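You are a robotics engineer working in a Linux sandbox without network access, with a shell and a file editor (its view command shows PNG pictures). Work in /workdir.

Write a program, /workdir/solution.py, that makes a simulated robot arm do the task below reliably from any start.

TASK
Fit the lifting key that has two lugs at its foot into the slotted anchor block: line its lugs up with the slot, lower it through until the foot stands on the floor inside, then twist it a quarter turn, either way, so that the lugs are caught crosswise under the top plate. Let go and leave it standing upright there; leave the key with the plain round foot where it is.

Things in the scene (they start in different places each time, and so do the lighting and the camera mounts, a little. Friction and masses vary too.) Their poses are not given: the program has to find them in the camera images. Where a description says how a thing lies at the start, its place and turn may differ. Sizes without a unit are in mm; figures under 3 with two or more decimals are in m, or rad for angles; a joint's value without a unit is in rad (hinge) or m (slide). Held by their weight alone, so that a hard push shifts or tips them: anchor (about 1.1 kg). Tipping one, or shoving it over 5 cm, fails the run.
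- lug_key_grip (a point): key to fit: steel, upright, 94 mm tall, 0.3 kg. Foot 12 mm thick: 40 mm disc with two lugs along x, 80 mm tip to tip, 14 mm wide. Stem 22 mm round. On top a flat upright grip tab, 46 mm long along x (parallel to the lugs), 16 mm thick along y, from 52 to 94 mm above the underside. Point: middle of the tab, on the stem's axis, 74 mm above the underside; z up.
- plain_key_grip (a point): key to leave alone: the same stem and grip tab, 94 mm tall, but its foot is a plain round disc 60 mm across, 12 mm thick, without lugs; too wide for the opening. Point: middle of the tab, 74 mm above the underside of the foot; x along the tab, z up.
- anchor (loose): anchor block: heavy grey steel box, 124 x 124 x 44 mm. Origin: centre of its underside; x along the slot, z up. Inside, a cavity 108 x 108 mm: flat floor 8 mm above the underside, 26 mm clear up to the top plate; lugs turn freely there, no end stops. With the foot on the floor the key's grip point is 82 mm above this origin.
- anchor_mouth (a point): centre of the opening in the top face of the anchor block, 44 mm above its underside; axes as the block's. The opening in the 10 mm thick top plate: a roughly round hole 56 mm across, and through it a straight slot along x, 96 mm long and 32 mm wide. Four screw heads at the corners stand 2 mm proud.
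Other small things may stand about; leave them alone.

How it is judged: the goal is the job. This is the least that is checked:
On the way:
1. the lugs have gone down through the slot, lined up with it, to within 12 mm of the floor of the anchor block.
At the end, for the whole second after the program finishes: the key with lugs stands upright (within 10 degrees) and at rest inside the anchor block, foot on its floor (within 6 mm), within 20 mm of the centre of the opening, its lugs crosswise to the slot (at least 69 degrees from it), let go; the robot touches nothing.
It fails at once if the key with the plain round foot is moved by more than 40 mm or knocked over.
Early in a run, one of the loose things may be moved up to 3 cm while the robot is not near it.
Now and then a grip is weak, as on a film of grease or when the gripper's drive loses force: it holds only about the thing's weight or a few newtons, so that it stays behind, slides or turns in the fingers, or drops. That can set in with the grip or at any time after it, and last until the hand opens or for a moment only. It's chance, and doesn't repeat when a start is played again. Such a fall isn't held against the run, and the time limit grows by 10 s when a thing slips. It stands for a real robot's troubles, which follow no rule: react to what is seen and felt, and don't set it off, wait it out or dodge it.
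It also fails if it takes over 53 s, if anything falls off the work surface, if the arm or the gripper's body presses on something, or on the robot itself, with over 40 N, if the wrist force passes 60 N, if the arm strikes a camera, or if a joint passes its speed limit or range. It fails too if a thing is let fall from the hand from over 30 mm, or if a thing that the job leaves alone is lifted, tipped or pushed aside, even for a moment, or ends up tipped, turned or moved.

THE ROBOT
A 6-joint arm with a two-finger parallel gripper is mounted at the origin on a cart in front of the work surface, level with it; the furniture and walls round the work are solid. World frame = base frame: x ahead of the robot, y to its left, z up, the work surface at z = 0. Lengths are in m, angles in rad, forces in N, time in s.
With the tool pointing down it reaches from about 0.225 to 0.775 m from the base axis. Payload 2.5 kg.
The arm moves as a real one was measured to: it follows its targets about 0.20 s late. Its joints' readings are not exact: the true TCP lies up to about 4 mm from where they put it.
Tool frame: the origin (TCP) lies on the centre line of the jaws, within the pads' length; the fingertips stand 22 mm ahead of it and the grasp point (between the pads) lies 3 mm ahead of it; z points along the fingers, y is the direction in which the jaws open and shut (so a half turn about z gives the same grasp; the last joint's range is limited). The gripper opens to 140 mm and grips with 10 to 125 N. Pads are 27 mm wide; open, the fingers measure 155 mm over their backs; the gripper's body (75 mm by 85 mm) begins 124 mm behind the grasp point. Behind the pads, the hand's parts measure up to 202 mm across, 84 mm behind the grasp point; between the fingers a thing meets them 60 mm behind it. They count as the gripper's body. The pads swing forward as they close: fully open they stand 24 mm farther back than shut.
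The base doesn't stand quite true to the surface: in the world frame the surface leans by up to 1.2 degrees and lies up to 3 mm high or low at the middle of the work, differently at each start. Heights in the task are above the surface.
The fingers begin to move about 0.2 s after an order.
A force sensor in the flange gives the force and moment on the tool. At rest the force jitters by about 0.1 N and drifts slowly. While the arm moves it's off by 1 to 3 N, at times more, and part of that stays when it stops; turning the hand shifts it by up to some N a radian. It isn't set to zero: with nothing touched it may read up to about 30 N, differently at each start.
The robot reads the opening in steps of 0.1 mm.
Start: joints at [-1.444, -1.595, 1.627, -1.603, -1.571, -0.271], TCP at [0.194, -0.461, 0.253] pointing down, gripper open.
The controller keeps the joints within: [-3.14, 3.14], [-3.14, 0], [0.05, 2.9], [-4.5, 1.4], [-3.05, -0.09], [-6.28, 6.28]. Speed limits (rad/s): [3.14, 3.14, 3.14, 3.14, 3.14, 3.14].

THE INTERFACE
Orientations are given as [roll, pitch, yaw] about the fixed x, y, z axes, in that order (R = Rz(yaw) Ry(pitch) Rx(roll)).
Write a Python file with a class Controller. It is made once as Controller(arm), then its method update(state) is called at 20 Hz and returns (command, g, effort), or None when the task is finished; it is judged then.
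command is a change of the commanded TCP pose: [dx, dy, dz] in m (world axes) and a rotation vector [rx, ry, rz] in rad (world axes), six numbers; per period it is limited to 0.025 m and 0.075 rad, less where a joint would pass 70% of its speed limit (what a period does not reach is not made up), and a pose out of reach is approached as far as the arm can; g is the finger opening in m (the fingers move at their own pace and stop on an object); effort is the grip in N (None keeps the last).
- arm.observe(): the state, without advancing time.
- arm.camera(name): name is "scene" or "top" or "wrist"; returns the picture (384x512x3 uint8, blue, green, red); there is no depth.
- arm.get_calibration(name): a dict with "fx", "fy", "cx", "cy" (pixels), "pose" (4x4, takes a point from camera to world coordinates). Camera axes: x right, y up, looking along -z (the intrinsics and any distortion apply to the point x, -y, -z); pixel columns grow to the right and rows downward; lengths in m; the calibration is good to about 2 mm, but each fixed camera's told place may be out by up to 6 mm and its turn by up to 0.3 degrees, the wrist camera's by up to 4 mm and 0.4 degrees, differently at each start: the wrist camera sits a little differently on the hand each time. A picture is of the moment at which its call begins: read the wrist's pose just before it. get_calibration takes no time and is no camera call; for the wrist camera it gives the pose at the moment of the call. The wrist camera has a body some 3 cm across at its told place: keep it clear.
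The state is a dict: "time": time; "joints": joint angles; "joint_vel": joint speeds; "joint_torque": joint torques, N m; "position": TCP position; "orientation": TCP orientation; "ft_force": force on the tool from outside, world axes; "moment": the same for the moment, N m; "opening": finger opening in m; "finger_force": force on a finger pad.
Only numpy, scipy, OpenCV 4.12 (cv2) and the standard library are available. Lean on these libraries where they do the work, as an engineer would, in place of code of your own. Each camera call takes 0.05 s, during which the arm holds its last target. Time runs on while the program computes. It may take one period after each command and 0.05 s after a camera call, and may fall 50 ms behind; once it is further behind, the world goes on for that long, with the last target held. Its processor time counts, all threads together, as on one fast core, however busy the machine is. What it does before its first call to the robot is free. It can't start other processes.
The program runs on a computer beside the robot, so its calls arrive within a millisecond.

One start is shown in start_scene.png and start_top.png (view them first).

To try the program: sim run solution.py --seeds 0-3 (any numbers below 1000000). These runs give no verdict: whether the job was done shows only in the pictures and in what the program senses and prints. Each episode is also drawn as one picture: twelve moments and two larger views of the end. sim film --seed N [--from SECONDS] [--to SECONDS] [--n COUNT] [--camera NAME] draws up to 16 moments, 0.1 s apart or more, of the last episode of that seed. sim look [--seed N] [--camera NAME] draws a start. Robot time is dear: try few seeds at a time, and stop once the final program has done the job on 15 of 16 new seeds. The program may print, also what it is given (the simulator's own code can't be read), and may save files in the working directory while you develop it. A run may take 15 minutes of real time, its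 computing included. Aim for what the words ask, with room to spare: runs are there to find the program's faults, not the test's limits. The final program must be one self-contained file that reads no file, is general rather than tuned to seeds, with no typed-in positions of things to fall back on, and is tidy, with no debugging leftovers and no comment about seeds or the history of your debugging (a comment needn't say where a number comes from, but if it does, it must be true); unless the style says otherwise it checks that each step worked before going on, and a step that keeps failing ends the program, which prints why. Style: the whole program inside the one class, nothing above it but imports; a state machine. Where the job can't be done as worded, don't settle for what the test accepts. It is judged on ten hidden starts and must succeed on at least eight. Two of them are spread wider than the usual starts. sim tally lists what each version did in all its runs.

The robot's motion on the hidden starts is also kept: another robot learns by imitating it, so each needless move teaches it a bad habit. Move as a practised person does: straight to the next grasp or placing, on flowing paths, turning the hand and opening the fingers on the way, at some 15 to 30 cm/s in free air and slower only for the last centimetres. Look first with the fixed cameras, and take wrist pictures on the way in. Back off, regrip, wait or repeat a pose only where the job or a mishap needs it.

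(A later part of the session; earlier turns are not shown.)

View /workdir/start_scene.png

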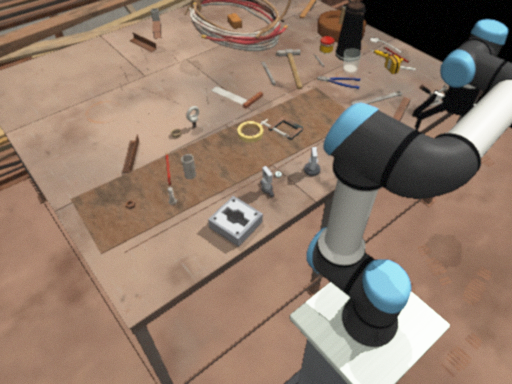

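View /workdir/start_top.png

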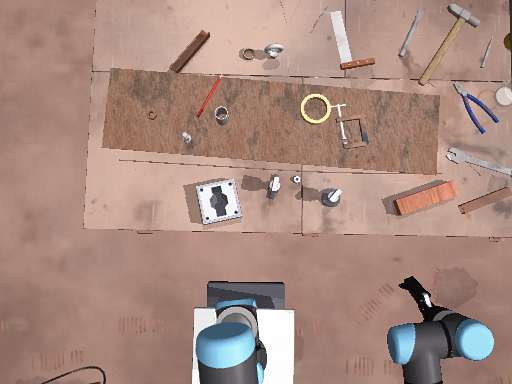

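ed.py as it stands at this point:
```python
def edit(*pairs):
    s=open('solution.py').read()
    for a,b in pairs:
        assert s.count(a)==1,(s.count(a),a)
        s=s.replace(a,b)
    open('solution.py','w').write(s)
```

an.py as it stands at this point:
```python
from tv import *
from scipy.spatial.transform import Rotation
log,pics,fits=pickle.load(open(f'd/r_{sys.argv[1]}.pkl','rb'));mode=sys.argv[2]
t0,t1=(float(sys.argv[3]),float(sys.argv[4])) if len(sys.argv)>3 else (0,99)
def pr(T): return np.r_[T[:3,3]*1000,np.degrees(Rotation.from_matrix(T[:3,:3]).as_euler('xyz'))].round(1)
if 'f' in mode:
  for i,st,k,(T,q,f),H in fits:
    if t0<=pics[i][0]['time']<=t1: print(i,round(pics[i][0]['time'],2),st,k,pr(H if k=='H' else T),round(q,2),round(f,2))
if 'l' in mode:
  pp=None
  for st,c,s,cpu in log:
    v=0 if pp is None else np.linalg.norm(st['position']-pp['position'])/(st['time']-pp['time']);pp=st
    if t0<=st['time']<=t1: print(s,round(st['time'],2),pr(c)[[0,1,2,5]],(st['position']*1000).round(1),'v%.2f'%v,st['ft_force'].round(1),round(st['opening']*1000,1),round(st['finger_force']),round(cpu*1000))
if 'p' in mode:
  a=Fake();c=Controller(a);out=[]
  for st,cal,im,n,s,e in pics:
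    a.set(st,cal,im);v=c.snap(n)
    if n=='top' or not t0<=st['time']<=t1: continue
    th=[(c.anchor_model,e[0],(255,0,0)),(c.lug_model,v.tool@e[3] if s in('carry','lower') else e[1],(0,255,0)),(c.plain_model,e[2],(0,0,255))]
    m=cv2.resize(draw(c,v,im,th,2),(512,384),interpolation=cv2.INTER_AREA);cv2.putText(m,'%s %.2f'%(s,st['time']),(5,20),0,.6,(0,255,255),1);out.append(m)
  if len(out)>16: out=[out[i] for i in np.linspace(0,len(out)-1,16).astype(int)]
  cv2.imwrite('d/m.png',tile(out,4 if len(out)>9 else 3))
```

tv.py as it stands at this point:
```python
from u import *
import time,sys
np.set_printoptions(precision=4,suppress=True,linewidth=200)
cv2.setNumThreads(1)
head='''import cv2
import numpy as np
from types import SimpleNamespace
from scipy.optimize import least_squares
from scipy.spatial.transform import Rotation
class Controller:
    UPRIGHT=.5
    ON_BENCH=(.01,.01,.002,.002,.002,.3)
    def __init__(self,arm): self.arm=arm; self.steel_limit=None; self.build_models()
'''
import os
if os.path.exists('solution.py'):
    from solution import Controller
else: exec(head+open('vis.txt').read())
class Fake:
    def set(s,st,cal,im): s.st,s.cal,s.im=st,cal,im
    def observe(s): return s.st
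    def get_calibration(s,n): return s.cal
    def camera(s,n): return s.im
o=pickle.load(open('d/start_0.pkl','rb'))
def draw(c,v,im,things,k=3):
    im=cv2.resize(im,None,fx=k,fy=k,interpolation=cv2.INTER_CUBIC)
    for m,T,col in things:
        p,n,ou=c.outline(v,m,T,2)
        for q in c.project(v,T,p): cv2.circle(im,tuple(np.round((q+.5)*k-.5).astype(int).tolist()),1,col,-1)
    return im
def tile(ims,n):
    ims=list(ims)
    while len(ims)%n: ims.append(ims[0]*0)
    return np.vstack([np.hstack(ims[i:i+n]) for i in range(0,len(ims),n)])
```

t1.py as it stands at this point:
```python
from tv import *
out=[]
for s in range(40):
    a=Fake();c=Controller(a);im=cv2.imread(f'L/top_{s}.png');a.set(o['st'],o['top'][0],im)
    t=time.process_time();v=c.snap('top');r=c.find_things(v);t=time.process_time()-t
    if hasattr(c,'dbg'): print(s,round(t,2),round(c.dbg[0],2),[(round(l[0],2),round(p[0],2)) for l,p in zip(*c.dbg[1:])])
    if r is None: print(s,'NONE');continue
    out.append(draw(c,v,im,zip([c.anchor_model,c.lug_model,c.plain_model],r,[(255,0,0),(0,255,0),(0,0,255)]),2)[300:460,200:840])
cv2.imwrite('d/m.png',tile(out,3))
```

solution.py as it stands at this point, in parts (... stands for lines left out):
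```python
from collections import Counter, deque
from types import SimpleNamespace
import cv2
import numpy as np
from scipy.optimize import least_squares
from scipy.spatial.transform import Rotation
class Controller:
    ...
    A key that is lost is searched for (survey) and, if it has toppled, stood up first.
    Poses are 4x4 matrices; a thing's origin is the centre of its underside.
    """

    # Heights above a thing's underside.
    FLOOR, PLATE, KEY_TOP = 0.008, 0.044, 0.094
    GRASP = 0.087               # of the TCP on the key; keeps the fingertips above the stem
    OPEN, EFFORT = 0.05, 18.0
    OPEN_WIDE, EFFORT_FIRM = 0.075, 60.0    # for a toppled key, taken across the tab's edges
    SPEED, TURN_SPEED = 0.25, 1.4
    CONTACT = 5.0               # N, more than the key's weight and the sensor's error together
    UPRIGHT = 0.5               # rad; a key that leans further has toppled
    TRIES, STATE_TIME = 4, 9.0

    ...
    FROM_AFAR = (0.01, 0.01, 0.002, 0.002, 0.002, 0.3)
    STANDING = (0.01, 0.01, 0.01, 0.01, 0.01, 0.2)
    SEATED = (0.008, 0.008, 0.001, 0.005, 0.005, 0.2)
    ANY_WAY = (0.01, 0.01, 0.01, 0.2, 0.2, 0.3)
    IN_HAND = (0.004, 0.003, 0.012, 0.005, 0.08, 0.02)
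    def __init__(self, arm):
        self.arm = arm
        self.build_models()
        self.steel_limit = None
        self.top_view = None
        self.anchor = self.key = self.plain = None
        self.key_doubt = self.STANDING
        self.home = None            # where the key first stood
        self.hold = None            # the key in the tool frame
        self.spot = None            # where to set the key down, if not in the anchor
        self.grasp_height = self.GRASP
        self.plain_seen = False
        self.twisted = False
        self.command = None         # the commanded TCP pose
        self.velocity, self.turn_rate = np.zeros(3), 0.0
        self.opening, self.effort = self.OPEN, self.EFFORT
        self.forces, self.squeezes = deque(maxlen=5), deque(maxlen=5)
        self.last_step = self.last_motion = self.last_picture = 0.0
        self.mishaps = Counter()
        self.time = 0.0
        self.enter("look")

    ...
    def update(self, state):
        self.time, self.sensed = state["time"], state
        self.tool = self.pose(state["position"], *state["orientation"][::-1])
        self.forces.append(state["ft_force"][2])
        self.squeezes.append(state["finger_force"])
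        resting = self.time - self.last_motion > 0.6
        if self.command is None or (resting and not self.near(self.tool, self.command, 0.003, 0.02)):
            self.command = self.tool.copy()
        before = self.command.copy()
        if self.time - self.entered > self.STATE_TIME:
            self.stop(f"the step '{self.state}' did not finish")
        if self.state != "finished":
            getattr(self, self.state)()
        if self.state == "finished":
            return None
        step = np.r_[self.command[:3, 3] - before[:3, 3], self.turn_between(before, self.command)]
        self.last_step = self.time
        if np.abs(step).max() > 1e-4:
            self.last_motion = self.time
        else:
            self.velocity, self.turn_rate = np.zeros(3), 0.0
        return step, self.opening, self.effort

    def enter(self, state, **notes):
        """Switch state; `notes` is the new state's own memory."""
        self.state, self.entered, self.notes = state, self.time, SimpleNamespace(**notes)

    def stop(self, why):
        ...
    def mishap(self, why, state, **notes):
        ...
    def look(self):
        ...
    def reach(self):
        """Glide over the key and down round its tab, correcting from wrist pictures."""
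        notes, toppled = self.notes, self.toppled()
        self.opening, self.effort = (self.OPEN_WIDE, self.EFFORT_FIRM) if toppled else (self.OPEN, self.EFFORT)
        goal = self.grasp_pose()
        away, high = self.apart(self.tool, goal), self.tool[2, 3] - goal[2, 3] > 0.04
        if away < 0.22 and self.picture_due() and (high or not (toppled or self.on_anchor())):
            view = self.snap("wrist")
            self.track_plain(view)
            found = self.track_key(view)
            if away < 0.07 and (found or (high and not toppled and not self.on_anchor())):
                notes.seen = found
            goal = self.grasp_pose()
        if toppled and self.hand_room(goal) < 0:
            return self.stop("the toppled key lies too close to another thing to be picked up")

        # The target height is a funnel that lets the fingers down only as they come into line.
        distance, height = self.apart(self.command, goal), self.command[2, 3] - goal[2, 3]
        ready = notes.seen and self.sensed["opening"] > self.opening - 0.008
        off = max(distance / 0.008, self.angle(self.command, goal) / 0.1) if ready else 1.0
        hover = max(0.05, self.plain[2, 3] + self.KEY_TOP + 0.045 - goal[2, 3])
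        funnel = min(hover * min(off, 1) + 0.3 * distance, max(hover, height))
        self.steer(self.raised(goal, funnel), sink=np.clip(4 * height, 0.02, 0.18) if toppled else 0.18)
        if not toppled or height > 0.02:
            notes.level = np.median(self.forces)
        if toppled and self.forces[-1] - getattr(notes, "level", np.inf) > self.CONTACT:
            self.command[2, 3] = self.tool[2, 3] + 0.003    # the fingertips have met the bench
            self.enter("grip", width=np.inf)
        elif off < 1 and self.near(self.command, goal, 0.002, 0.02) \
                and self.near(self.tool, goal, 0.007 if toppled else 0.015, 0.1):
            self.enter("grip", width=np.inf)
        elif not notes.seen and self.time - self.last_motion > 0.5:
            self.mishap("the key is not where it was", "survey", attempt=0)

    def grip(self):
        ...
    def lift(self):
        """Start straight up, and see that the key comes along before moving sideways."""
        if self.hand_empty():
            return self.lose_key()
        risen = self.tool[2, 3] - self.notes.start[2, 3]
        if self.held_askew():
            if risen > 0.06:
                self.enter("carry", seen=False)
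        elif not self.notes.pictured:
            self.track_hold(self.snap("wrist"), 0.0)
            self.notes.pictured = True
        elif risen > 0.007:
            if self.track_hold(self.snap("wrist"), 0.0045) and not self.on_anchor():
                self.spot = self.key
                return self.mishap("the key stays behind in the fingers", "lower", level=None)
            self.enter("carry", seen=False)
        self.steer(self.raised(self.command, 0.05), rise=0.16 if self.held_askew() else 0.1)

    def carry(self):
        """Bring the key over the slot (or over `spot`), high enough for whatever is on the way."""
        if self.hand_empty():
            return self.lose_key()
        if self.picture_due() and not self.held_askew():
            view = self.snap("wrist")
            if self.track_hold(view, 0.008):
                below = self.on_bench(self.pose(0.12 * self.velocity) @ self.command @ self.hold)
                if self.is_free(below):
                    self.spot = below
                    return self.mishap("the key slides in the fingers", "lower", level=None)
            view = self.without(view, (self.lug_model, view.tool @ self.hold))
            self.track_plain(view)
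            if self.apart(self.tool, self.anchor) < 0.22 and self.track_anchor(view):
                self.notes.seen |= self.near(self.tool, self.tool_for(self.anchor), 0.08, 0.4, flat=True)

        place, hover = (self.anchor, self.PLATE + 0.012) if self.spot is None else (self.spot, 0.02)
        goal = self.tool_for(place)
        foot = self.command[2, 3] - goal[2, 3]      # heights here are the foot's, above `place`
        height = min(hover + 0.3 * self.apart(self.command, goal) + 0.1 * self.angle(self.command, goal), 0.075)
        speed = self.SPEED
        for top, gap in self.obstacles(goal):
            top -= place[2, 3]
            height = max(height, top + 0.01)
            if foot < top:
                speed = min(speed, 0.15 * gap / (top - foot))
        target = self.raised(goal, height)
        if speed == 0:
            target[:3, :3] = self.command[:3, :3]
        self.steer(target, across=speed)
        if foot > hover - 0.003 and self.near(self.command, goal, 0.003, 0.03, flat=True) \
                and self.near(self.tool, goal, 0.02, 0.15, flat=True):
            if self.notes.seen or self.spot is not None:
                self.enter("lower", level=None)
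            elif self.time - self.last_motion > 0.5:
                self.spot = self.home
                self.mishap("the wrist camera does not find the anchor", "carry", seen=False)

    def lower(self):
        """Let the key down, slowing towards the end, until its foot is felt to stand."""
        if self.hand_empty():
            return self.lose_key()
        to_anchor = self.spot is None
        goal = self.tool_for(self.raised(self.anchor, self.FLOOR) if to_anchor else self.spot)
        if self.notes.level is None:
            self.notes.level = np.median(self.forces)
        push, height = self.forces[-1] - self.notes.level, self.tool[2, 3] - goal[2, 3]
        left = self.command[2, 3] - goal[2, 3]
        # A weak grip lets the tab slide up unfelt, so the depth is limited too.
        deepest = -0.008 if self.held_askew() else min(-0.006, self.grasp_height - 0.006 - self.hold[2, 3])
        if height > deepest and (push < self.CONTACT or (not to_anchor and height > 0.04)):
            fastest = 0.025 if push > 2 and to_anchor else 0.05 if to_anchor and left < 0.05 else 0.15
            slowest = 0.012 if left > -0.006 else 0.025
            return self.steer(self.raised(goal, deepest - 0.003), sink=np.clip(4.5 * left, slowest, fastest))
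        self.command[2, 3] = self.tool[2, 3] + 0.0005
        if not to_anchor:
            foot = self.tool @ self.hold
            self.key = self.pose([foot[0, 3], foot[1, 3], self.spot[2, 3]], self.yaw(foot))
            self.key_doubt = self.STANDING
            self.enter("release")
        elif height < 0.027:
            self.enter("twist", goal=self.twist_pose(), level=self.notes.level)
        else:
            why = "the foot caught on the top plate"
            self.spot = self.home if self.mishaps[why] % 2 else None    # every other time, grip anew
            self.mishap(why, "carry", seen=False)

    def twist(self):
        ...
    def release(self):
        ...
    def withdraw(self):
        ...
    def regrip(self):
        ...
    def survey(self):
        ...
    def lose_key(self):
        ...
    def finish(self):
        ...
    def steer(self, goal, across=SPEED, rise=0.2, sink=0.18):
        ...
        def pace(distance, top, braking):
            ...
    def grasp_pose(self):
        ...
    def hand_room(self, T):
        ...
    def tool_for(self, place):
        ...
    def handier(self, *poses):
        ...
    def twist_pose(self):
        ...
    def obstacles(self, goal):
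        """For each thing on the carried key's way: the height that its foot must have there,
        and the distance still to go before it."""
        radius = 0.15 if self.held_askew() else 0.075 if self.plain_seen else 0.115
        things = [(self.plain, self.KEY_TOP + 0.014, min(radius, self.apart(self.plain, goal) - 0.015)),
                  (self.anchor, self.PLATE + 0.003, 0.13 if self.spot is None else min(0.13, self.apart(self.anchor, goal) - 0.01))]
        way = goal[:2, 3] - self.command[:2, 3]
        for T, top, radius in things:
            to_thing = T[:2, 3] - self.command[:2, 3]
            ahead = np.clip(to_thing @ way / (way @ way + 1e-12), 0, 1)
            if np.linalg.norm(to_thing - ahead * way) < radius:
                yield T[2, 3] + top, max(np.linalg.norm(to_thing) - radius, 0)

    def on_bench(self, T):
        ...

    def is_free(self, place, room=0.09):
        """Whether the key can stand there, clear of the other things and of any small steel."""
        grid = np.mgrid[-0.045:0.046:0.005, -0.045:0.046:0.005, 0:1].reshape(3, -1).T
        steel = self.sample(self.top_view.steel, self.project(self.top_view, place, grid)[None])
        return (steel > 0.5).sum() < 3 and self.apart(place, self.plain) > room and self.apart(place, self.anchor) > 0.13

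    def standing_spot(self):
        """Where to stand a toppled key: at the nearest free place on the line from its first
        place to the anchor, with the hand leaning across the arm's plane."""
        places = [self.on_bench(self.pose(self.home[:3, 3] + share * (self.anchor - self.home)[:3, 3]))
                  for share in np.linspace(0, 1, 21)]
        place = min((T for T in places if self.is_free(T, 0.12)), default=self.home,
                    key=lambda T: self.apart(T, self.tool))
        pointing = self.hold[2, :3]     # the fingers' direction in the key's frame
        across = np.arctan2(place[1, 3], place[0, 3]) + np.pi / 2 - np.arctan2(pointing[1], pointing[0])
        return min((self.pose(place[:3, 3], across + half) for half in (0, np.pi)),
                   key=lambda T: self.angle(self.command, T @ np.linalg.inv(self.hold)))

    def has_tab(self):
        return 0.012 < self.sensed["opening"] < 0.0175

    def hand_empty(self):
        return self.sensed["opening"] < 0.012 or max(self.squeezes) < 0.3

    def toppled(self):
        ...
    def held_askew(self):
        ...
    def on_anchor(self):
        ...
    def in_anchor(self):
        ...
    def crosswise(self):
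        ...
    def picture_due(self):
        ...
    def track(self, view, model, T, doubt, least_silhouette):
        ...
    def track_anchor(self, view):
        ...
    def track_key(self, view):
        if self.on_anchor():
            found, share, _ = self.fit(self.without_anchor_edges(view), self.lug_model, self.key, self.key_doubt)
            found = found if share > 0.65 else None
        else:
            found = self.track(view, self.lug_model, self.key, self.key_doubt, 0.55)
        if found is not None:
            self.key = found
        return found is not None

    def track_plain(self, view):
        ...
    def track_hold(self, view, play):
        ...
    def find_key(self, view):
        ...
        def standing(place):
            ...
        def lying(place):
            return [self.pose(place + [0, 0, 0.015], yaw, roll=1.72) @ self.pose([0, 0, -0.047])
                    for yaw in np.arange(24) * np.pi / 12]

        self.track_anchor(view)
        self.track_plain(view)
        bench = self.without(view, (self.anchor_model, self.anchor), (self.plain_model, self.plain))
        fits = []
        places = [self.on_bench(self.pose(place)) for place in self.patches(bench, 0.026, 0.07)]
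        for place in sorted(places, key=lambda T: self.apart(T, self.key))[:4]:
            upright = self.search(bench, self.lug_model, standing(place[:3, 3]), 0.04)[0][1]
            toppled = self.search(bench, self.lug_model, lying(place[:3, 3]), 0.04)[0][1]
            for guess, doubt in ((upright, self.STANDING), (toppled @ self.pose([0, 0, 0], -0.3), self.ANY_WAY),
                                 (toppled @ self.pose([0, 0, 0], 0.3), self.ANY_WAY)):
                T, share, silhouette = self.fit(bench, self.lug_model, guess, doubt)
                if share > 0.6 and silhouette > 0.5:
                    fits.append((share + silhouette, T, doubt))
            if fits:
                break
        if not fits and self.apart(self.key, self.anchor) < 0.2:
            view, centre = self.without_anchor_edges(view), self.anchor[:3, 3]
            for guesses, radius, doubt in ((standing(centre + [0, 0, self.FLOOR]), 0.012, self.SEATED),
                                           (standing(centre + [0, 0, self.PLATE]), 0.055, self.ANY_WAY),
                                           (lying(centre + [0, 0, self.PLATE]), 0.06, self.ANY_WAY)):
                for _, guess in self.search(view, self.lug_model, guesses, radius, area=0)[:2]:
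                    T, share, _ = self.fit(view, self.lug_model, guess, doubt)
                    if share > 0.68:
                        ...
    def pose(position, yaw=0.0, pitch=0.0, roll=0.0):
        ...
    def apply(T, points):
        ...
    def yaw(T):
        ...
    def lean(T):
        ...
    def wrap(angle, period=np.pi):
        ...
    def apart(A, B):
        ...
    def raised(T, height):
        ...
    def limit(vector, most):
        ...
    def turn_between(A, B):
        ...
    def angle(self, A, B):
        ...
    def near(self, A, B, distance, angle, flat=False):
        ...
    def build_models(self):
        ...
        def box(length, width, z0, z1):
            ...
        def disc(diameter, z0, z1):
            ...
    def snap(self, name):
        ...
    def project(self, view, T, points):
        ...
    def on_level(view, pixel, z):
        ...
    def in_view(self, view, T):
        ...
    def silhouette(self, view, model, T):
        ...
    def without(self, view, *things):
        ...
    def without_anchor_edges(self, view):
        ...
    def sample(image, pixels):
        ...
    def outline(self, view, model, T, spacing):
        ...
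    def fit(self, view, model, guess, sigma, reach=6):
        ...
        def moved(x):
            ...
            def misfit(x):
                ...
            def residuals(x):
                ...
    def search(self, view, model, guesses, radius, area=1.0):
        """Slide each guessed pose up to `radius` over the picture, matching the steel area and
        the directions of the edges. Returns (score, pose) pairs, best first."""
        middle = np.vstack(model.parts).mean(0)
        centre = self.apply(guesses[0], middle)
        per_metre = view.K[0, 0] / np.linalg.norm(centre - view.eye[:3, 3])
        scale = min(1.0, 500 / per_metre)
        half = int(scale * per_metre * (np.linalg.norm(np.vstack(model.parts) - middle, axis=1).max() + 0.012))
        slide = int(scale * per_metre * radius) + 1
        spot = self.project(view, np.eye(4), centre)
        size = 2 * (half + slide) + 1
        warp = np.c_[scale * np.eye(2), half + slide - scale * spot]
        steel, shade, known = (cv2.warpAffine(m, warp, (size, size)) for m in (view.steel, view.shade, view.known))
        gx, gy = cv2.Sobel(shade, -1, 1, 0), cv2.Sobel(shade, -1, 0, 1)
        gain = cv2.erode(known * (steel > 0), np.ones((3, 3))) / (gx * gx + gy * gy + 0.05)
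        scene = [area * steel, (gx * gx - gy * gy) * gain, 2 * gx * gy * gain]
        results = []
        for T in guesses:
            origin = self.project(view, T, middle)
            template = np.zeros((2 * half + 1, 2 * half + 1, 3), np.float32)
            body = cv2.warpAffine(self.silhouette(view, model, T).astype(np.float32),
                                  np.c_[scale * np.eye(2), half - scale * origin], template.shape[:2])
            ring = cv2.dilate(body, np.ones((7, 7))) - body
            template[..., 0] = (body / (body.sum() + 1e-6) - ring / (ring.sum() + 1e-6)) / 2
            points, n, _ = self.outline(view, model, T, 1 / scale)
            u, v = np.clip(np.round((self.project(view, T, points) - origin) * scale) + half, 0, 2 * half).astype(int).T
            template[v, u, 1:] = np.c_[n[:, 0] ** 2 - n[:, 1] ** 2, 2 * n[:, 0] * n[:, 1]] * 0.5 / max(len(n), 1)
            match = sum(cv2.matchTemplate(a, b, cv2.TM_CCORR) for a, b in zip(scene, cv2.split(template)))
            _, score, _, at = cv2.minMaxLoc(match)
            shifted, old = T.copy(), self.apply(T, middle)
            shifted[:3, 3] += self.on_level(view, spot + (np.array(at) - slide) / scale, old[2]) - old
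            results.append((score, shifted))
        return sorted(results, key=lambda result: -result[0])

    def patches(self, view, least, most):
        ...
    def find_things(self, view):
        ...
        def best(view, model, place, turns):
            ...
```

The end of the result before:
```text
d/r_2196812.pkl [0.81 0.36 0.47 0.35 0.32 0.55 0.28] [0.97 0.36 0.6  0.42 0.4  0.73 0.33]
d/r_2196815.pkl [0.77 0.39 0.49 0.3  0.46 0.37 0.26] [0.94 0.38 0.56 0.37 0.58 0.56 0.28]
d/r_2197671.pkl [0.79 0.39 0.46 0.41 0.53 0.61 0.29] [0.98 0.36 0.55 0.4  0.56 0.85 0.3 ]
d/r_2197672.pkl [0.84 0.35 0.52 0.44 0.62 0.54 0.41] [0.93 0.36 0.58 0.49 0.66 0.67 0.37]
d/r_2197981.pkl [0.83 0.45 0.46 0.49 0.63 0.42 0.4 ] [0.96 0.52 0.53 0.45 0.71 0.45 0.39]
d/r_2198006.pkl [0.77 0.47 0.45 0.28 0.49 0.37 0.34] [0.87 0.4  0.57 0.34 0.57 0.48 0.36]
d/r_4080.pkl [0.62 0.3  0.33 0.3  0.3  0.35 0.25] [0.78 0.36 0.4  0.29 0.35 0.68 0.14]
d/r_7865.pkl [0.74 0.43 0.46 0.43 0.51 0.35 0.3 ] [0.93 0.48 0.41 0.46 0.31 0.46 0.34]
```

```bash
cd /workdir; python3 - <<'E'
from ed import edit
s=open('solution.py').read()
edit(("""            found, share, _ = self.fit(self.without_anchor_edges(view), self.lug_model, self.key, self.key_doubt)
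""","""            model = self.head_model if self.in_anchor() else self.lug_model
            found, share, _ = self.fit(self.without_anchor_edges(view), model, self.key, self.key_doubt)
"""),
("""                    T, share, _ = self.fit(view, self.lug_model, guess, doubt)
""","""                    seated = doubt is self.SEATED
                    T, share, _ = self.fit(view, self.head_model if seated else self.lug_model, guess, doubt)
                    share -= 0.1 * seated       # the smaller outline is the easier one to match
"""),("if share > 0.68:","if share > 0.66:"))
E
python3 mkdev.py f; echo blip 0.35 > mode;  sim run dev.py --seeds 5; echo drop 0.3 > mode;  sim run dev.py --seeds 6; echo drop 0.09 > mode; sim run dev.py --seeds 7;  echo lowblip 0.15 > mode; sim run dev.py --seeds 8
```

```text
seed 5: ran (16.7 s, 0.85 s of it while the program computed)
  peaks (forces smoothed over 0.04 s; joint_speed as a share of its limit): {'wrist_N': 28.82, 'joint_speed': 0.44}
  printed:
    0.5 s: the key is not where it was.
      > survey 0.53;  > reach 2.97;  > grip 5.08;  > lift 5.53;  > carry 5.93;FAULT blip 6.83
    7.1 s: the key slides in the fingers.
      > lower 7.13;  > release 7.98;  > regrip 8.33;  > reach 8.43;  > grip 8.83;  > lift 9.28;  > carry 9.68;  > lower 10.88;  > twist 12.53;  > release 14.13;  > withdraw 14.38;Done at 15.3 s: the key stands 6 mm from the centre, its lugs 89 degrees from the slot.
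      > finished 15.33
    rec 22358
seed 5 drawn, picture: /workdir/pics/film_20_5.png
1 run
seed 6: ran (26.72 s, 1.62 s of it while the program computed)
  peaks (forces smoothed over 0.04 s; joint_speed as a share of its limit): {'wrist_N': 15.95, 'joint_speed': 0.44}
  printed:
      > grip 2.77;  > lift 3.22;  > carry 3.62;FAULT drop 4.27
    4.8 s: the key has left the fingers.
      > regrip 4.77;  > survey 5.22;6.0 s: the key cannot be found.
      > survey 6.02;7.4 s: the key cannot be found.
      > survey 7.38;  > reach 8.62;  > grip 11.76;  > lift 12.21;  > carry 12.91;  > lower 14.81;  > release 15.81;  > withdraw 16.16;  > reach 16.71;  > grip 19.11;  > lift 19.56;  > carry 19.96;  > lower 20.91;  > twist 22.61;  > release 24.21;  > withdraw 24.46;Done at 25.4 s: the key stands 2 mm from the centre, its lugs 88 degrees from the slot.
      > finished 25.36
    rec 23053
seed 6 drawn, picture: /workdir/pics/film_21_6.png
1 run
seed 7: ran (19.66 s, 0.31 s of it while the program computed)
  peaks (forces smoothed over 0.04 s; joint_speed as a share of its limit): {'wrist_N': 45.43, 'joint_speed': 0.47}
  printed:
      > grip 2.61;  > lift 3.06;  > carry 3.46;FAULT drop 5.61
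      > lower 6.01;6.1 s: the foot caught on the top plate.
      > carry 6.11;  > lower 6.21;6.4 s: the foot caught on the top plate.
      > carry 6.36;  > lower 8.91;  > release 9.46;  > regrip 9.76;  > reach 9.91;  > grip 10.56;  > lift 11.01;  > carry 11.41;  > lower 13.91;  > twist 15.46;  > release 17.11;  > withdraw 17.36;Done at 18.3 s: the key stands 2 mm from the centre, its lugs 87 degrees from the slot.
      > finished 18.31
    rec 5921
seed 7 drawn, picture: /workdir/pics/film_22_7.png
1 run
seed 8: ran (11.27 s, 0.23 s of it while the program computed)
  peaks (forces smoothed over 0.04 s; joint_speed as a share of its limit): {'wrist_N': 40.4, 'joint_speed': 0.44}
  printed:
      > grip 2.62;  > lift 3.08;  > carry 3.47;  > lower 6.22;FAULT lowblip 6.38
      > twist 7.17;  > release 8.78;  > withdraw 9.07;Done at 10.0 s: the key stands 3 mm from the centre, its lugs 90 degrees from the slot.
      > finished 9.98
    rec 46956
seed 8 drawn, picture: /workdir/pics/film_23_8.png
1 run
```

```bash
cd /workdir; python3 an.py 5921 lf 5.6 7.3 | grep -v " P "; python3 an.py 46956 l 6.5 7.6;python3 an.py 22358 l 7.0 8.1; python3 an.py 23053 f 4 8| grep -v " P "; sed -i 's/    for m,T,col in things:/    for m,T,col in things:\n        if not c.in_view(v,T): continue/' tv.py; python3 an.py 23053 p 4 12
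```

View /workdir/d/m.png

```text
15 5.81 carry H [  1.   -1.7  89.4 179.7   0.6   0.5] 0.77 0.16
15 5.81 carry A [525.1 166.5   3.5  -0.2   0.3 164.1] 1.0 0.66
16 6.16 carry H [   1.3    0.7   98.7 -180.    -1.7   -0.4] 0.45 0.07
16 6.16 carry A [525.  166.7   3.5  -0.3   0.3 164.2] 0.98 0.72
17 6.46 carry H [  4.9  -3.4 102.9 179.9   2.6   0.2] 0.65 0.06
17 6.46 carry A [524.9 166.4   3.3  -0.4   0.5 164.2] 0.92 0.73
18 6.76 carry H [ -0.1   2.   98.8 180.   -2.5   0.4] 0.54 0.07
18 6.76 carry A [525.1 166.2   3.5  -0.3   0.5 164.1] 0.99 0.75
19 7.06 carry H [  2.8   8.5 102.  179.9   4.5   0.2] 0.49 0.44
19 7.06 carry A [524.5 165.8   2.6  -0.5   0.5 164.2] 0.99 0.99
carry 5.61 [521.3 135.3 162.  -15.5] [516.8  82.4 175.7] v0.24 [ 2.1 -8.8 -4. ] 15.2 20 2
carry 5.66 [522.1 142.3 159.4 -15.5] [517.6  92.4 172.8] v0.21 [  1.5 -12.   -2.8] 15.2 20 2
carry 5.71 [522.7 148.2 156.9 -15.5] [518.8 103.5 169.9] v0.23 [  1.9 -10.7  -2.2] 15.2 20 1
carry 5.76 [523.2 153.  154.6 -15.5] [519.8 114.3 167.1] v0.22 [ 1.2 -9.4 -1.8] 15.2 20 0
carry 5.81 [524.3 160.4 151.8 -15.6] [520.7 124.  164.3] v0.20 [ 1.3 -9.9 -1.7] 15.2 20 85
carry 5.91 [524.6 162.2 150.5 -15.6] [522.1 139.4 159.5] v0.16 [ -0.8 -11.5   1.3] 17.5 0 0
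carry 5.96 [524.7 163.4 149.5 -15.6] [522.7 144.9 157.5] v0.12 [  0.8 -11.1   1.3] 17.5 0 2
carry 6.01 [524.9 164.2 149.  -15.6] [523.2 150.  155.6] v0.11 [ 1.9 -9.9  2.1] 17.5 0 3
lower 6.06 [524.9 164.6 147.7 -15.6] [523.7 154.3 153.9] v0.09 [ 2.  -9.4  4.8] 17.5 2 0
lower 6.11 [524.9 164.6 153.8 -15.6] [524.7 157.3 153.3] v0.07 [ -1.5 -12.6  23.4] 16.1 25 1
carry 6.16 [524.9 165.2 149.4 -15.5] [525.3 159.5 152.7] v0.05 [ -1.8 -12.4  30.9] 16.1 30 61
lower 6.26 [524.9 165.4 144.3 -15.5] [525.7 162.1 152.9] v0.03 [  1.  -13.6  18.3] 16.1 28 0
lower 6.31 [524.9 165.3 141.8 -15.5] [525.6 163.2 152.8] v0.02 [ 1.1 -9.9  8.8] 16.1 19 0
lower 6.36 [524.9 165.3 152.6 -15.5] [525.8 164.4 152.1] v0.03 [ 0.1 -5.7 26.4] 16.1 22 2
carry 6.41 [525.  163.2 152.3 -14.7] [526.4 165.4 151.3] v0.03 [-4.9 -1.9 48.9] 16.1 28 2
carry 6.46 [525.3 150.7 160.3 -10.4] [526.8 166.1 151.2] v0.02 [-3.7 -3.  45.7] 16.1 28 182
carry 6.56 [525.5 142.1 166.2  -7. ] [526.2 165.  152.1] v0.02 [ 1.4 -7.1 20.6] 16.1 22 0
carry 6.61 [525.8 131.4 172.7  -3. ] [525.8 163.4 152.8] v0.04 [ 3.2 -6.8  6.5] 16.1 17 2
carry 6.66 [526.1 120.4 178.5   1. ] [525.1 159.3 154.6] v0.09 [ 1.9 -8.4 -2.3] 15.7 17 0
carry 6.71 [526.4 108.9 183.4   5. ] [525.  153.3 158.1] v0.14 [ 1.3 -8.8 -3.6] 15.6 17 0
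carry 6.76 [527.   85.7 191.3   9.3] [525.4 145.7 162.8] v0.18 [  1.6 -10.3  -2.5] 15.6 17 75
carry 6.86 [527.3  73.3 193.3  12.3] [526.3 128.2 173. ] v0.20 [  2.4 -11.3  -0.8] 15.6 17 0
carry 6.91 [527.7  60.9 194.6  14.8] [526.5 119.6 177.2] v0.19 [ 0.6 -7.8 -2.2] 15.6 17 2
carry 6.96 [528.   48.5 195.5  16.8] [526.8 109.  181.5] v0.23 [-0.6 -9.9 -1. ] 15.6 17 2
carry 7.01 [528.3  36.  195.9  18.4] [527.3  97.3 185.3] v0.25 [ 0.8 -9.2 -1.4] 15.6 17 0
carry 7.06 [529.   13.  204.4  20.5] [527.7  85.2 188.4] v0.25 [-1.  -9.6 -0.3] 15.6 17 48
carry 7.16 [529.4   0.7 206.7  20.9] [528.3  61.6 192.3] v0.24 [  0.2 -11.6  -2. ] 15.6 18 0
carry 7.21 [529.7 -11.7 208.3  21.3] [528.3  51.1 194. ] v0.21 [-0.6 -9.  -3. ] 15.6 17 1
carry 7.26 [530.1 -24.1 209.3  21.5] [528.6  39.1 196.7] v0.25 [ 0.6 -9.8 -1.6] 15.6 17 0
lower 6.53 [492.1 370.3 125.9  16.5] [492.  368.8 137.1] v0.04 [6.2 1.3 7.5] 15.3 19 0
lower 6.58 [492.1 370.3 123.4  16.5] [492.  369.3 134.9] v0.05 [6.5 1.8 7.5] 15.3 19 1
lower 6.62 [492.1 370.3 122.2  16.5] [492.  369.7 132.6] v0.05 [ 6.9  2.5 10.5] 17.5 0 0
lower 6.67 [492.1 370.3 119.7  16.5] [491.8 369.8 130. ] v0.05 [6.5 2.9 8.2] 14.8 23 0
lower 6.72 [492.1 370.3 117.2  16.5] [491.9 370.  127.7] v0.04 [6.9 1.6 8.1] 14.8 23 0
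lower 6.78 [492.1 370.3 114.7  16.5] [491.9 370.1 125.6] v0.04 [6.5 1.5 8.3] 14.8 23 0
lower 6.83 [492.1 370.3 112.2  16.5] [492.  370.1 123.4] v0.04 [6.5 1.8 7.8] 14.8 23 3
lower 6.88 [492.1 370.3 109.7  16.5] [492.  370.2 121.2] v0.04 [6.4 1.  8.1] 14.8 23 0
lower 6.92 [492.1 370.3 107.2  16.5] [492.  370.2 118.8] v0.05 [6.5 1.8 8.3] 14.8 23 1
lower 6.97 [492.1 370.3 104.7  16.5] [492.  370.2 116.4] v0.05 [6.3 1.8 8.2] 14.8 23 0
lower 7.03 [492.1 370.3 102.2  16.5] [491.9 370.2 113.9] v0.05 [6.5 2.3 7.7] 14.8 23 1
lower 7.08 [492.1 370.3  99.8  16.5] [492.  370.2 111.5] v0.05 [6.8 2.  7.4] 14.8 23 0
lower 7.12 [492.1 370.3  97.9  16.5] [492.  370.2 109. ] v0.05 [6.2 1.6 7.9] 14.8 23 0
lower 7.17 [492.1 370.3 107.5  16.5] [492.3 370.5 107. ] v0.04 [ 3.3  2.3 33.2] 14.8 25 2
twist 7.22 [492.1 370.3 107.5  17.4] [493.1 371.2 106.4] v0.02 [-1.4  1.9 53.4] 14.8 28 1
twist 7.28 [492.1 370.3 107.5  19.1] [493.5 371.5 106.5] v0.01 [ 0.1  1.4 48.1] 14.8 27 0
twist 7.33 [492.1 370.3 107.5  21.7] [493.4 371.3 106.7] v0.01 [ 6.3  3.3 29.2] 14.8 25 2
twist 7.38 [492.1 370.3 107.5  25.1] [493.1 371.1 106.9] v0.01 [ 7.3  2.8 19.3] 14.8 24 2
twist 7.42 [492.1 370.3 107.5  29.1] [492.8 370.7 107. ] v0.01 [ 6.5  2.4 15.6] 14.8 24 2
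twist 7.47 [492.1 370.3 107.5  33.1] [492.5 370.5 107.1] v0.01 [ 6.5  2.5 13.6] 14.8 24 0
twist 7.53 [492.1 370.3 107.5  37.1] [492.3 370.3 107.1] v0.01 [ 7.   1.4 11.9] 14.8 24 2
twist 7.58 [492.1 370.3 107.5  41.1] [492.1 370.2 107.1] v0.00 [7.  2.6 9.9] 14.8 23 1
carry 7.03 [499.4 143.1 164.5 -12.1] [498.4  78.8 163.4] v0.26 [  2.6 -16.5  -7.1] 15.3 18 2
carry 7.08 [499.4 143.1 164.5 -12.1] [499.   91.9 163.6] v0.26 [  0.3 -16.9  -3.2] 17.5 0 85
lower 7.18 [499.3 145.1 162.3 -12.1] [499.3 116.6 163.4] v0.25 [ -0.1 -13.2  -6.2] 14.6 25 0
lower 7.23 [499.3 149.1 157.8 -12.1] [499.4 125.4 163.5] v0.18 [  1.3 -14.2  -6.3] 14.6 25 0
lower 7.28 [499.1 154.8 150.9 -12.1] [499.3 131.6 163.3] v0.12 [  1.3 -15.5  -6.3] 14.6 25 1
lower 7.33 [499.  159.8 143.4 -12.1] [499.4 136.2 162.4] v0.09 [  0.9 -15.6  -5.3] 14.6 25 0
lower 7.38 [499.  163.8 135.9 -12.1] [499.4 140.5 160.3] v0.10 [  1.9 -17.1  -5.5] 14.6 25 1
lower 7.43 [498.9 166.8 128.4 -12.1] [499.4 144.9 156.6] v0.11 [  1.4 -16.4  -4.9] 14.6 25 0
lower 7.48 [498.9 169.1 120.9 -12.1] [499.4 149.4 151.8] v0.13 [  2.3 -15.8  -5.6] 14.6 25 0
lower 7.53 [498.8 170.7 115.1 -12.1] [499.3 153.8 146. ] v0.15 [  1.1 -15.7  -5.5] 14.6 25 1
lower 7.58 [498.8 171.7 110.6 -12.1] [499.2 157.8 139.5] v0.15 [  1.3 -16.6  -6.3] 14.6 25 1
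lower 7.63 [498.8 172.3 107.1 -12.1] [499.1 161.2 132.8] v0.15 [  1.2 -15.7  -6.6] 14.6 25 0
lower 7.68 [498.8 172.7 104.5 -12.1] [498.9 164.  126.3] v0.14 [  0.4 -15.5  -7.1] 14.6 25 0
lower 7.73 [498.8 172.9 102.4 -12.1] [498.8 166.2 120.4] v0.13 [  1.6 -15.1  -7.3] 14.6 25 0
lower 7.78 [498.8 173.  100.7 -12.1] [498.7 167.8 115.4] v0.11 [  1.2 -15.8  -6.8] 14.6 25 0
lower 7.83 [498.8 173.   99.5 -12.1] [498.6 169.  111.1] v0.09 [  1.  -15.7  -7.3] 14.6 25 0
lower 7.88 [498.8 173.1  98.5 -12.1] [498.6 169.9 107.6] v0.07 [  1.9 -15.8  -6.4] 14.6 25 0
lower 7.93 [498.8 173.1  97.8 -12.1] [498.5 170.4 104.8] v0.06 [  1.7 -15.8  -7.1] 14.6 25 2
lower 7.98 [498.8 173.1 103.4 -12.1] [498.9 170.7 102.9] v0.04 [  1.2 -17.4   2.6] 14.6 27 0
release 8.03 [498.8 173.1 103.4 -12.1] [499.5 170.8 102. ] v0.02 [ -3.9 -18.2  30.3] 14.7 30 0
release 8.08 [498.8 173.1 103.4 -12.1] [500.1 171.1 102. ] v0.01 [ -2.9 -19.   25.6] 14.7 29 1
9 4.17 carry H [ -0.    0.5  89.8 179.5  -1.1  -0. ] 0.99 0.51
10 4.47 carry H [ -0.1   0.5  90.  179.5  -1.    0. ] 0.99 0.51
11 5.17 regrip K [472.5  34.7  -1.6  -0.    0.   -2. ] 0.22 0.15
11 5.17 regrip K [498.4  42.6   3.5  -0.1  -0.1 -22.6] 0.18 0.22
12 5.97 survey A [495.1 211.6   3.2  -0.2   0.6  -7.4] 1.0 1.0
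12 5.97 survey K [510.5  98.9  12.7  -0.2  -0.1  25.4] 0.3 0.15
12 5.97 survey K [522.7 123.1  18.3  93.8   7.4  -8.1] 0.45 0.36
12 5.97 survey K [522.9 123.4  20.9  95.6 -29.4 -11.5] 0.47 0.4
12 5.97 survey K [489.8 217.   11.2  -0.    0.  165.6] 0.16 0.0
12 5.97 survey K [485.3 205.8  11.2  -0.    0.   -8.7] 0.25 0.0
12 5.97 survey K [510.4 155.2  49.2   4.7   5.  150.7] 0.41 0.12
12 5.97 survey K [505.3 163.2  48.2  -4.    0.2  -1. ] 0.33 0.0
12 5.97 survey K [495.4 205.7  67.2  93.2  17.6  -9.9] 0.29 0.0
12 5.97 survey K [498.4 209.3  78.5  91.4  -1.1  -1.8] 0.35 0.0
13 7.33 survey A [494.6 211.5   3.7  -0.2   0.8  -7.5] 1.0 0.66
13 7.33 survey K [504.8  97.3  -9.3  -0.1  -0.6  -4.2] 0.31 0.43
13 7.33 survey K [495.7 125.3  27.  111.6  28.9   5.4] 0.47 0.37
13 7.33 survey K [495.7 126.1  21.  108.4 -35.3 -16.1] 0.52 0.44
13 7.33 survey K [495.1 205.6  11.6   0.    0.    0.3] 0.21 0.0
13 7.33 survey K [492.1 207.   11.7   0.   -0.   87.7] 0.28 0.0
13 7.33 survey K [489.1 166.2  42.3   4.3  -0.3 162.6] 0.38 0.0
13 7.33 survey K [481.5 165.2  48.1  -0.2   2.    3.3] 0.45 0.0
13 7.33 survey K [ 545.1  171.7   73.    95.    -1.3 -101. ] 0.35 0.0
13 7.33 survey K [519.1 201.   69.7  98.5   0.  165. ] 0.0 0.0
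```

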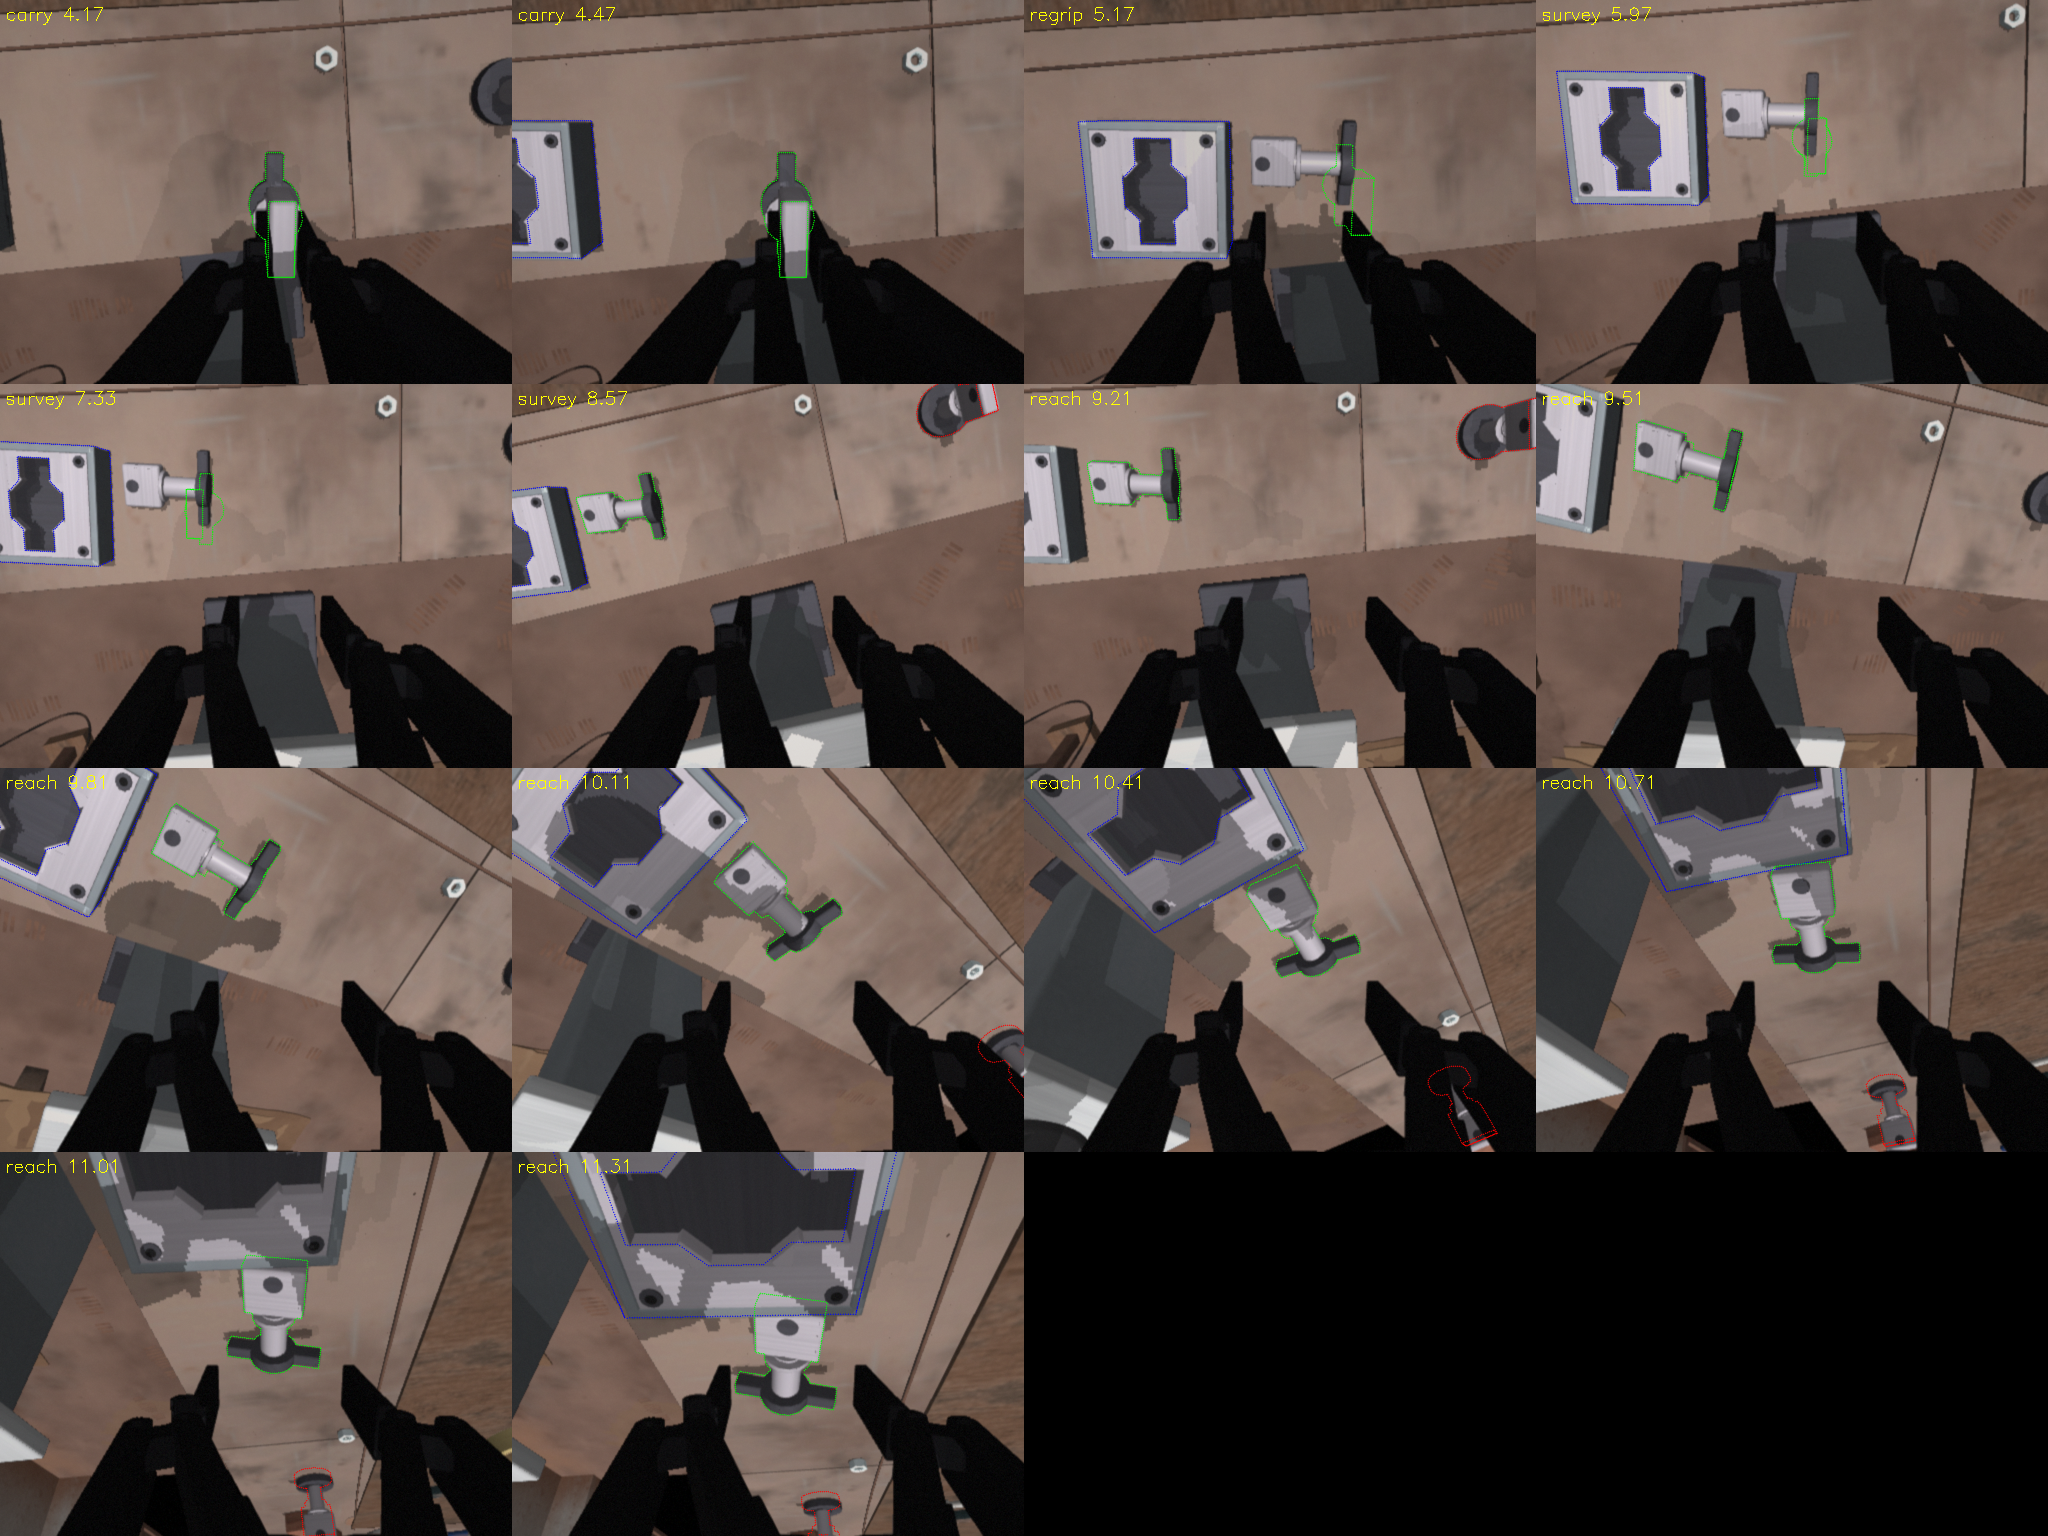

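```bash
cd /workdir; python3 - <<'E'
from ed import edit
s=open('solution.py').read()
a=s.index("    def standing_spot(");b=s.index("        pointing = self.hold")
edit(
("        middle = np.vstack(model.parts).mean(0)\n","        corners = np.vstack(model.parts)\n        middle = (corners.min(0) + corners.max(0)) / 2\n"),
("np.linalg.norm(np.vstack(model.parts) - middle","np.linalg.norm(corners - middle"),
("lying(place[:3, 3]), 0.04)","lying(place[:3, 3]), 0.055)"),
("self.last_step = self.last_motion = self.last_picture = 0.0","self.last_step = self.last_picture = 0.0\n        self.idle = 0               # periods since the command last changed"),
("""        resting = self.time - self.last_motion > 0.6
        if self.command is None or (resting and""","""        if self.command is None or (self.at_rest() and"""),
("""            self.last_motion = self.time
        else:
""","""            self.idle = 0
        else:
            self.idle += 1
"""),
("elif not notes.seen and self.time - self.last_motion > 0.5:","elif not notes.seen and self.at_rest():"),
("""            elif self.time - self.last_motion > 0.5:
                self.spot = self.home
""","""            elif self.at_rest():
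                self.spot = self.free_place()
"""),
("SimpleNamespace(**notes)\n","SimpleNamespace(**notes)\n        self.idle = 0\n"),
("    def has_tab(self):","    def at_rest(self):\n        return self.idle > 10\n\n    def has_tab(self):"),
("0.05, 18.0","0.05, 16.0"),
("""            fastest = 0.025 if push > 2 and to_anchor else 0.05 if to_anchor and left < 0.05 else 0.15
            slowest = 0.012 if left > -0.006 else 0.025
            return self.steer(self.raised(goal, deepest - 0.003), sink=np.clip(4.5 * left, slowest, fastest))
        self.command[2, 3] = self.tool[2, 3] + 0.0005
""","""            if not to_anchor:
                sink = np.clip(3.5 * (left - 0.005), 0.02, 0.15)
            elif push > 2 or abs(self.sensed["opening"] - self.tab_width) > 0.00025:
                sink = 0.02     # the key has shifted in the fingers, so it may land early
            else:
                sink = np.clip(4 * left, 0.013, 0.04 if left < 0.05 else 0.1)
            return self.steer(self.raised(goal, deepest - 0.003), sink=sink)
        self.command[2, 3] = self.tool[2, 3] + 0.0003 + 0.00003 * max(push, 0)
"""),
("""            self.spot = self.home if self.mishaps[why] % 2 else None    # every other time, grip anew
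""","""            self.hold[2, 3] += max(height - self.PLATE + self.FLOOR, 0)     # so far it has slid
            self.spot = self.free_place() if self.mishaps[why] % 2 else None    # every other time, grip anew
"""),
("""        if self.hand_empty():
            return self.lose_key()
        risen =""","""        if self.hand_empty():
            return self.lose_key()
        self.tab_width = self.sensed["opening"]
        risen ="""),
("        self.spot = None            #","        self.tab_width = None       # the opening as the key is lifted\n        self.spot = None            #"),
(s[a:b],'''    def free_place(self):
        """The nearest free place on the line from the key's first place to the anchor."""
        yaw = self.yaw(self.tool @ self.hold)
        places = [self.on_bench(self.pose(self.home[:3, 3] + share * (self.anchor - self.home)[:3, 3], yaw))
                  for share in np.linspace(0, 1, 21)]
        places.sort(key=lambda T: self.apart(T, self.tool))
        return next((T for T in places if self.is_free(T, 0.12)), self.home)

    def standing_spot(self):
        """Where to stand a toppled key, with the hand leaning across the arm's plane."""
        place = self.free_place()
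'''),
("""        things = [(self.plain, self.KEY_TOP + 0.014, min(radius, self.apart(self.plain, goal) - 0.015)),
                  (self.anchor, self.PLATE + 0.003, 0.13 if self.spot is None else min(0.13, self.apart(self.anchor, goal) - 0.01))]
""","""        anchor_radius = 0.13 if self.spot is None else min(0.13, self.apart(self.anchor, goal) - 0.01)
        things = [(self.plain, self.KEY_TOP + 0.014, min(radius, self.apart(self.plain, goal) - 0.015)),
                  (self.anchor, self.PLATE + 0.003, anchor_radius)]
"""),
)
E
cat > t5.py <<'E'
from tv import *
for r in (23053,4080,7865,29915):
  log,pics,fits=pickle.load(open(f'd/r_{r}.pkl','rb'))
  a=Fake();c=Controller(a);a.set(*pics[0][:3]);c.snap('top');c.home=pics[0][5][1]
  for i,p in enumerate(pics):
    if p[4]=='survey':
        a.set(*p[:3]);c.anchor,c.key,c.plain,c.hold=pics[i-1][5];t=time.process_time();ok=c.find_key(c.snap('wrist'));print(r,round(p[0]['time'],1),ok,c.key[:3,3],round(c.lean(c.key),2),round(time.process_time()-t,2))
E
python3 t5.py; cat > t1b.py <<'E'
from tv import *
n=0
for s in range(40):
    a=Fake();c=Controller(a);a.set(o['st'],o['top'][0],cv2.imread(f'L/top_{s}.png'));n+=c.find_things(c.snap('top')) is not None
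print(n)
E
python3 t1b.py; python3 mkdev.py f; echo drop 0.11 > mode; sim run dev.py --seeds 9-10;  echo drop 0.3 > mode; sim run dev.py --seeds 12-13
```

```text
23053 6.0 True [0.4974 0.0326 0.0213] 1.61 0.57
23053 7.3 True [0.4972 0.0336 0.0139] 1.57 0.57
23053 8.6 True [0.497  0.0368 0.0097] 1.57 0.57
4080 7.4 True [ 0.4865 -0.2457  0.0056] 1.59 0.49
4080 28.4 True [0.5051 0.0618 0.0049] 0.0 1.01
7865 7.2 True [0.5564 0.1776 0.0052] 0.0 0.58
29915 10.7 False [0.5029 0.0616 0.0051] 0.0 0.91
29915 11.9 False [0.5029 0.0616 0.0051] 0.0 1.46
29915 16.1 False [0.4706 0.0336 0.0407] 0.1 0.95
29915 17.6 False [0.4706 0.0336 0.0407] 0.1 0.96
29915 18.6 False [0.4706 0.0336 0.0407] 0.1 0.98
40
seed 9: ran (24.5 s, 0.95 s of it while the program computed)
  peaks (forces smoothed over 0.04 s; joint_speed as a share of its limit): {'wrist_N': 47.49, 'joint_speed': 0.45}
  printed:
      > grip 3.35;  > lift 3.8;  > carry 4.2;FAULT drop 4.95
    5.5 s: the key has left the fingers.
      > regrip 5.45;  > survey 5.9;  > reach 6.7;  > grip 9.85;  > lift 10.3;  > carry 11.0;  > lower 12.65;  > release 13.25;  > withdraw 13.65;  > reach 14.2;  > grip 16.7;  > lift 17.15;  > carry 17.55;  > lower 18.5;  > twist 20.45;  > release 22.05;  > withdraw 22.3;Done at 23.2 s: the key stands 0 mm from the centre, its lugs 90 degrees from the slot.
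      > finished 23.2
    rec 20592
seed 10: ran (20.07 s, 0.28 s of it while the program computed)
  peaks (forces smoothed over 0.04 s; joint_speed as a share of its limit): {'wrist_N': 20.97, 'joint_speed': 0.44}
  printed:
      > grip 2.88;  > lift 3.33;  > carry 3.72;FAULT drop 5.58
      > lower 5.97;6.0 s: the foot caught on the top plate.
      > carry 6.03;  > lower 6.22;7.1 s: the foot caught on the top plate.
      > carry 7.12;  > lower 9.07;  > release 10.53;  > regrip 10.82;  > reach 10.98;  > grip 11.47;  > lift 11.93;  > carry 12.33;  > lower 14.32;  > twist 16.02;  > release 17.62;  > withdraw 17.88;Done at 18.8 s: the key stands 5 mm from the centre, its lugs 88 degrees from the slot.
      > finished 18.78
    rec 64370
seed 9 drawn, picture: /workdir/pics/film_25_9.png
seed 10 drawn, picture: /workdir/pics/film_25_10.png
2 run
seed 12: ran (8.45 s, 0.7 s of it while the program computed)
  peaks (forces smoothed over 0.04 s; joint_speed as a share of its limit): {'wrist_N': 5.77, 'joint_speed': 0.25}
  printed:
      > grip 2.62;  > lift 3.07;  > carry 3.47;FAULT drop 5.12
    5.6 s: the key has left the fingers.
      > regrip 5.62;  > survey 6.07;  > reach 6.87;Giving up at 7.1 s: the toppled key lies too close to another thing to be picked up.
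      > finished 7.15
    rec 50498
seed 13: ran (8.67 s, 0.82 s of it while the program computed)
  peaks (forces smoothed over 0.04 s; joint_speed as a share of its limit): {'wrist_N': 5.1, 'joint_speed': 0.23}
  printed:
      > grip 3.08;  > lift 3.52;  > carry 3.92;FAULT drop 5.28
    5.8 s: the key has left the fingers.
      > regrip 5.78;  > survey 6.22;  > reach 7.02;Giving up at 7.4 s: the toppled key lies too close to another thing to be picked up.
      > finished 7.37
    rec 47479
seed 12 drawn, picture: /workdir/pics/film_27_12.png
seed 13 drawn, picture: /workdir/pics/film_27_13.png
2 run
```

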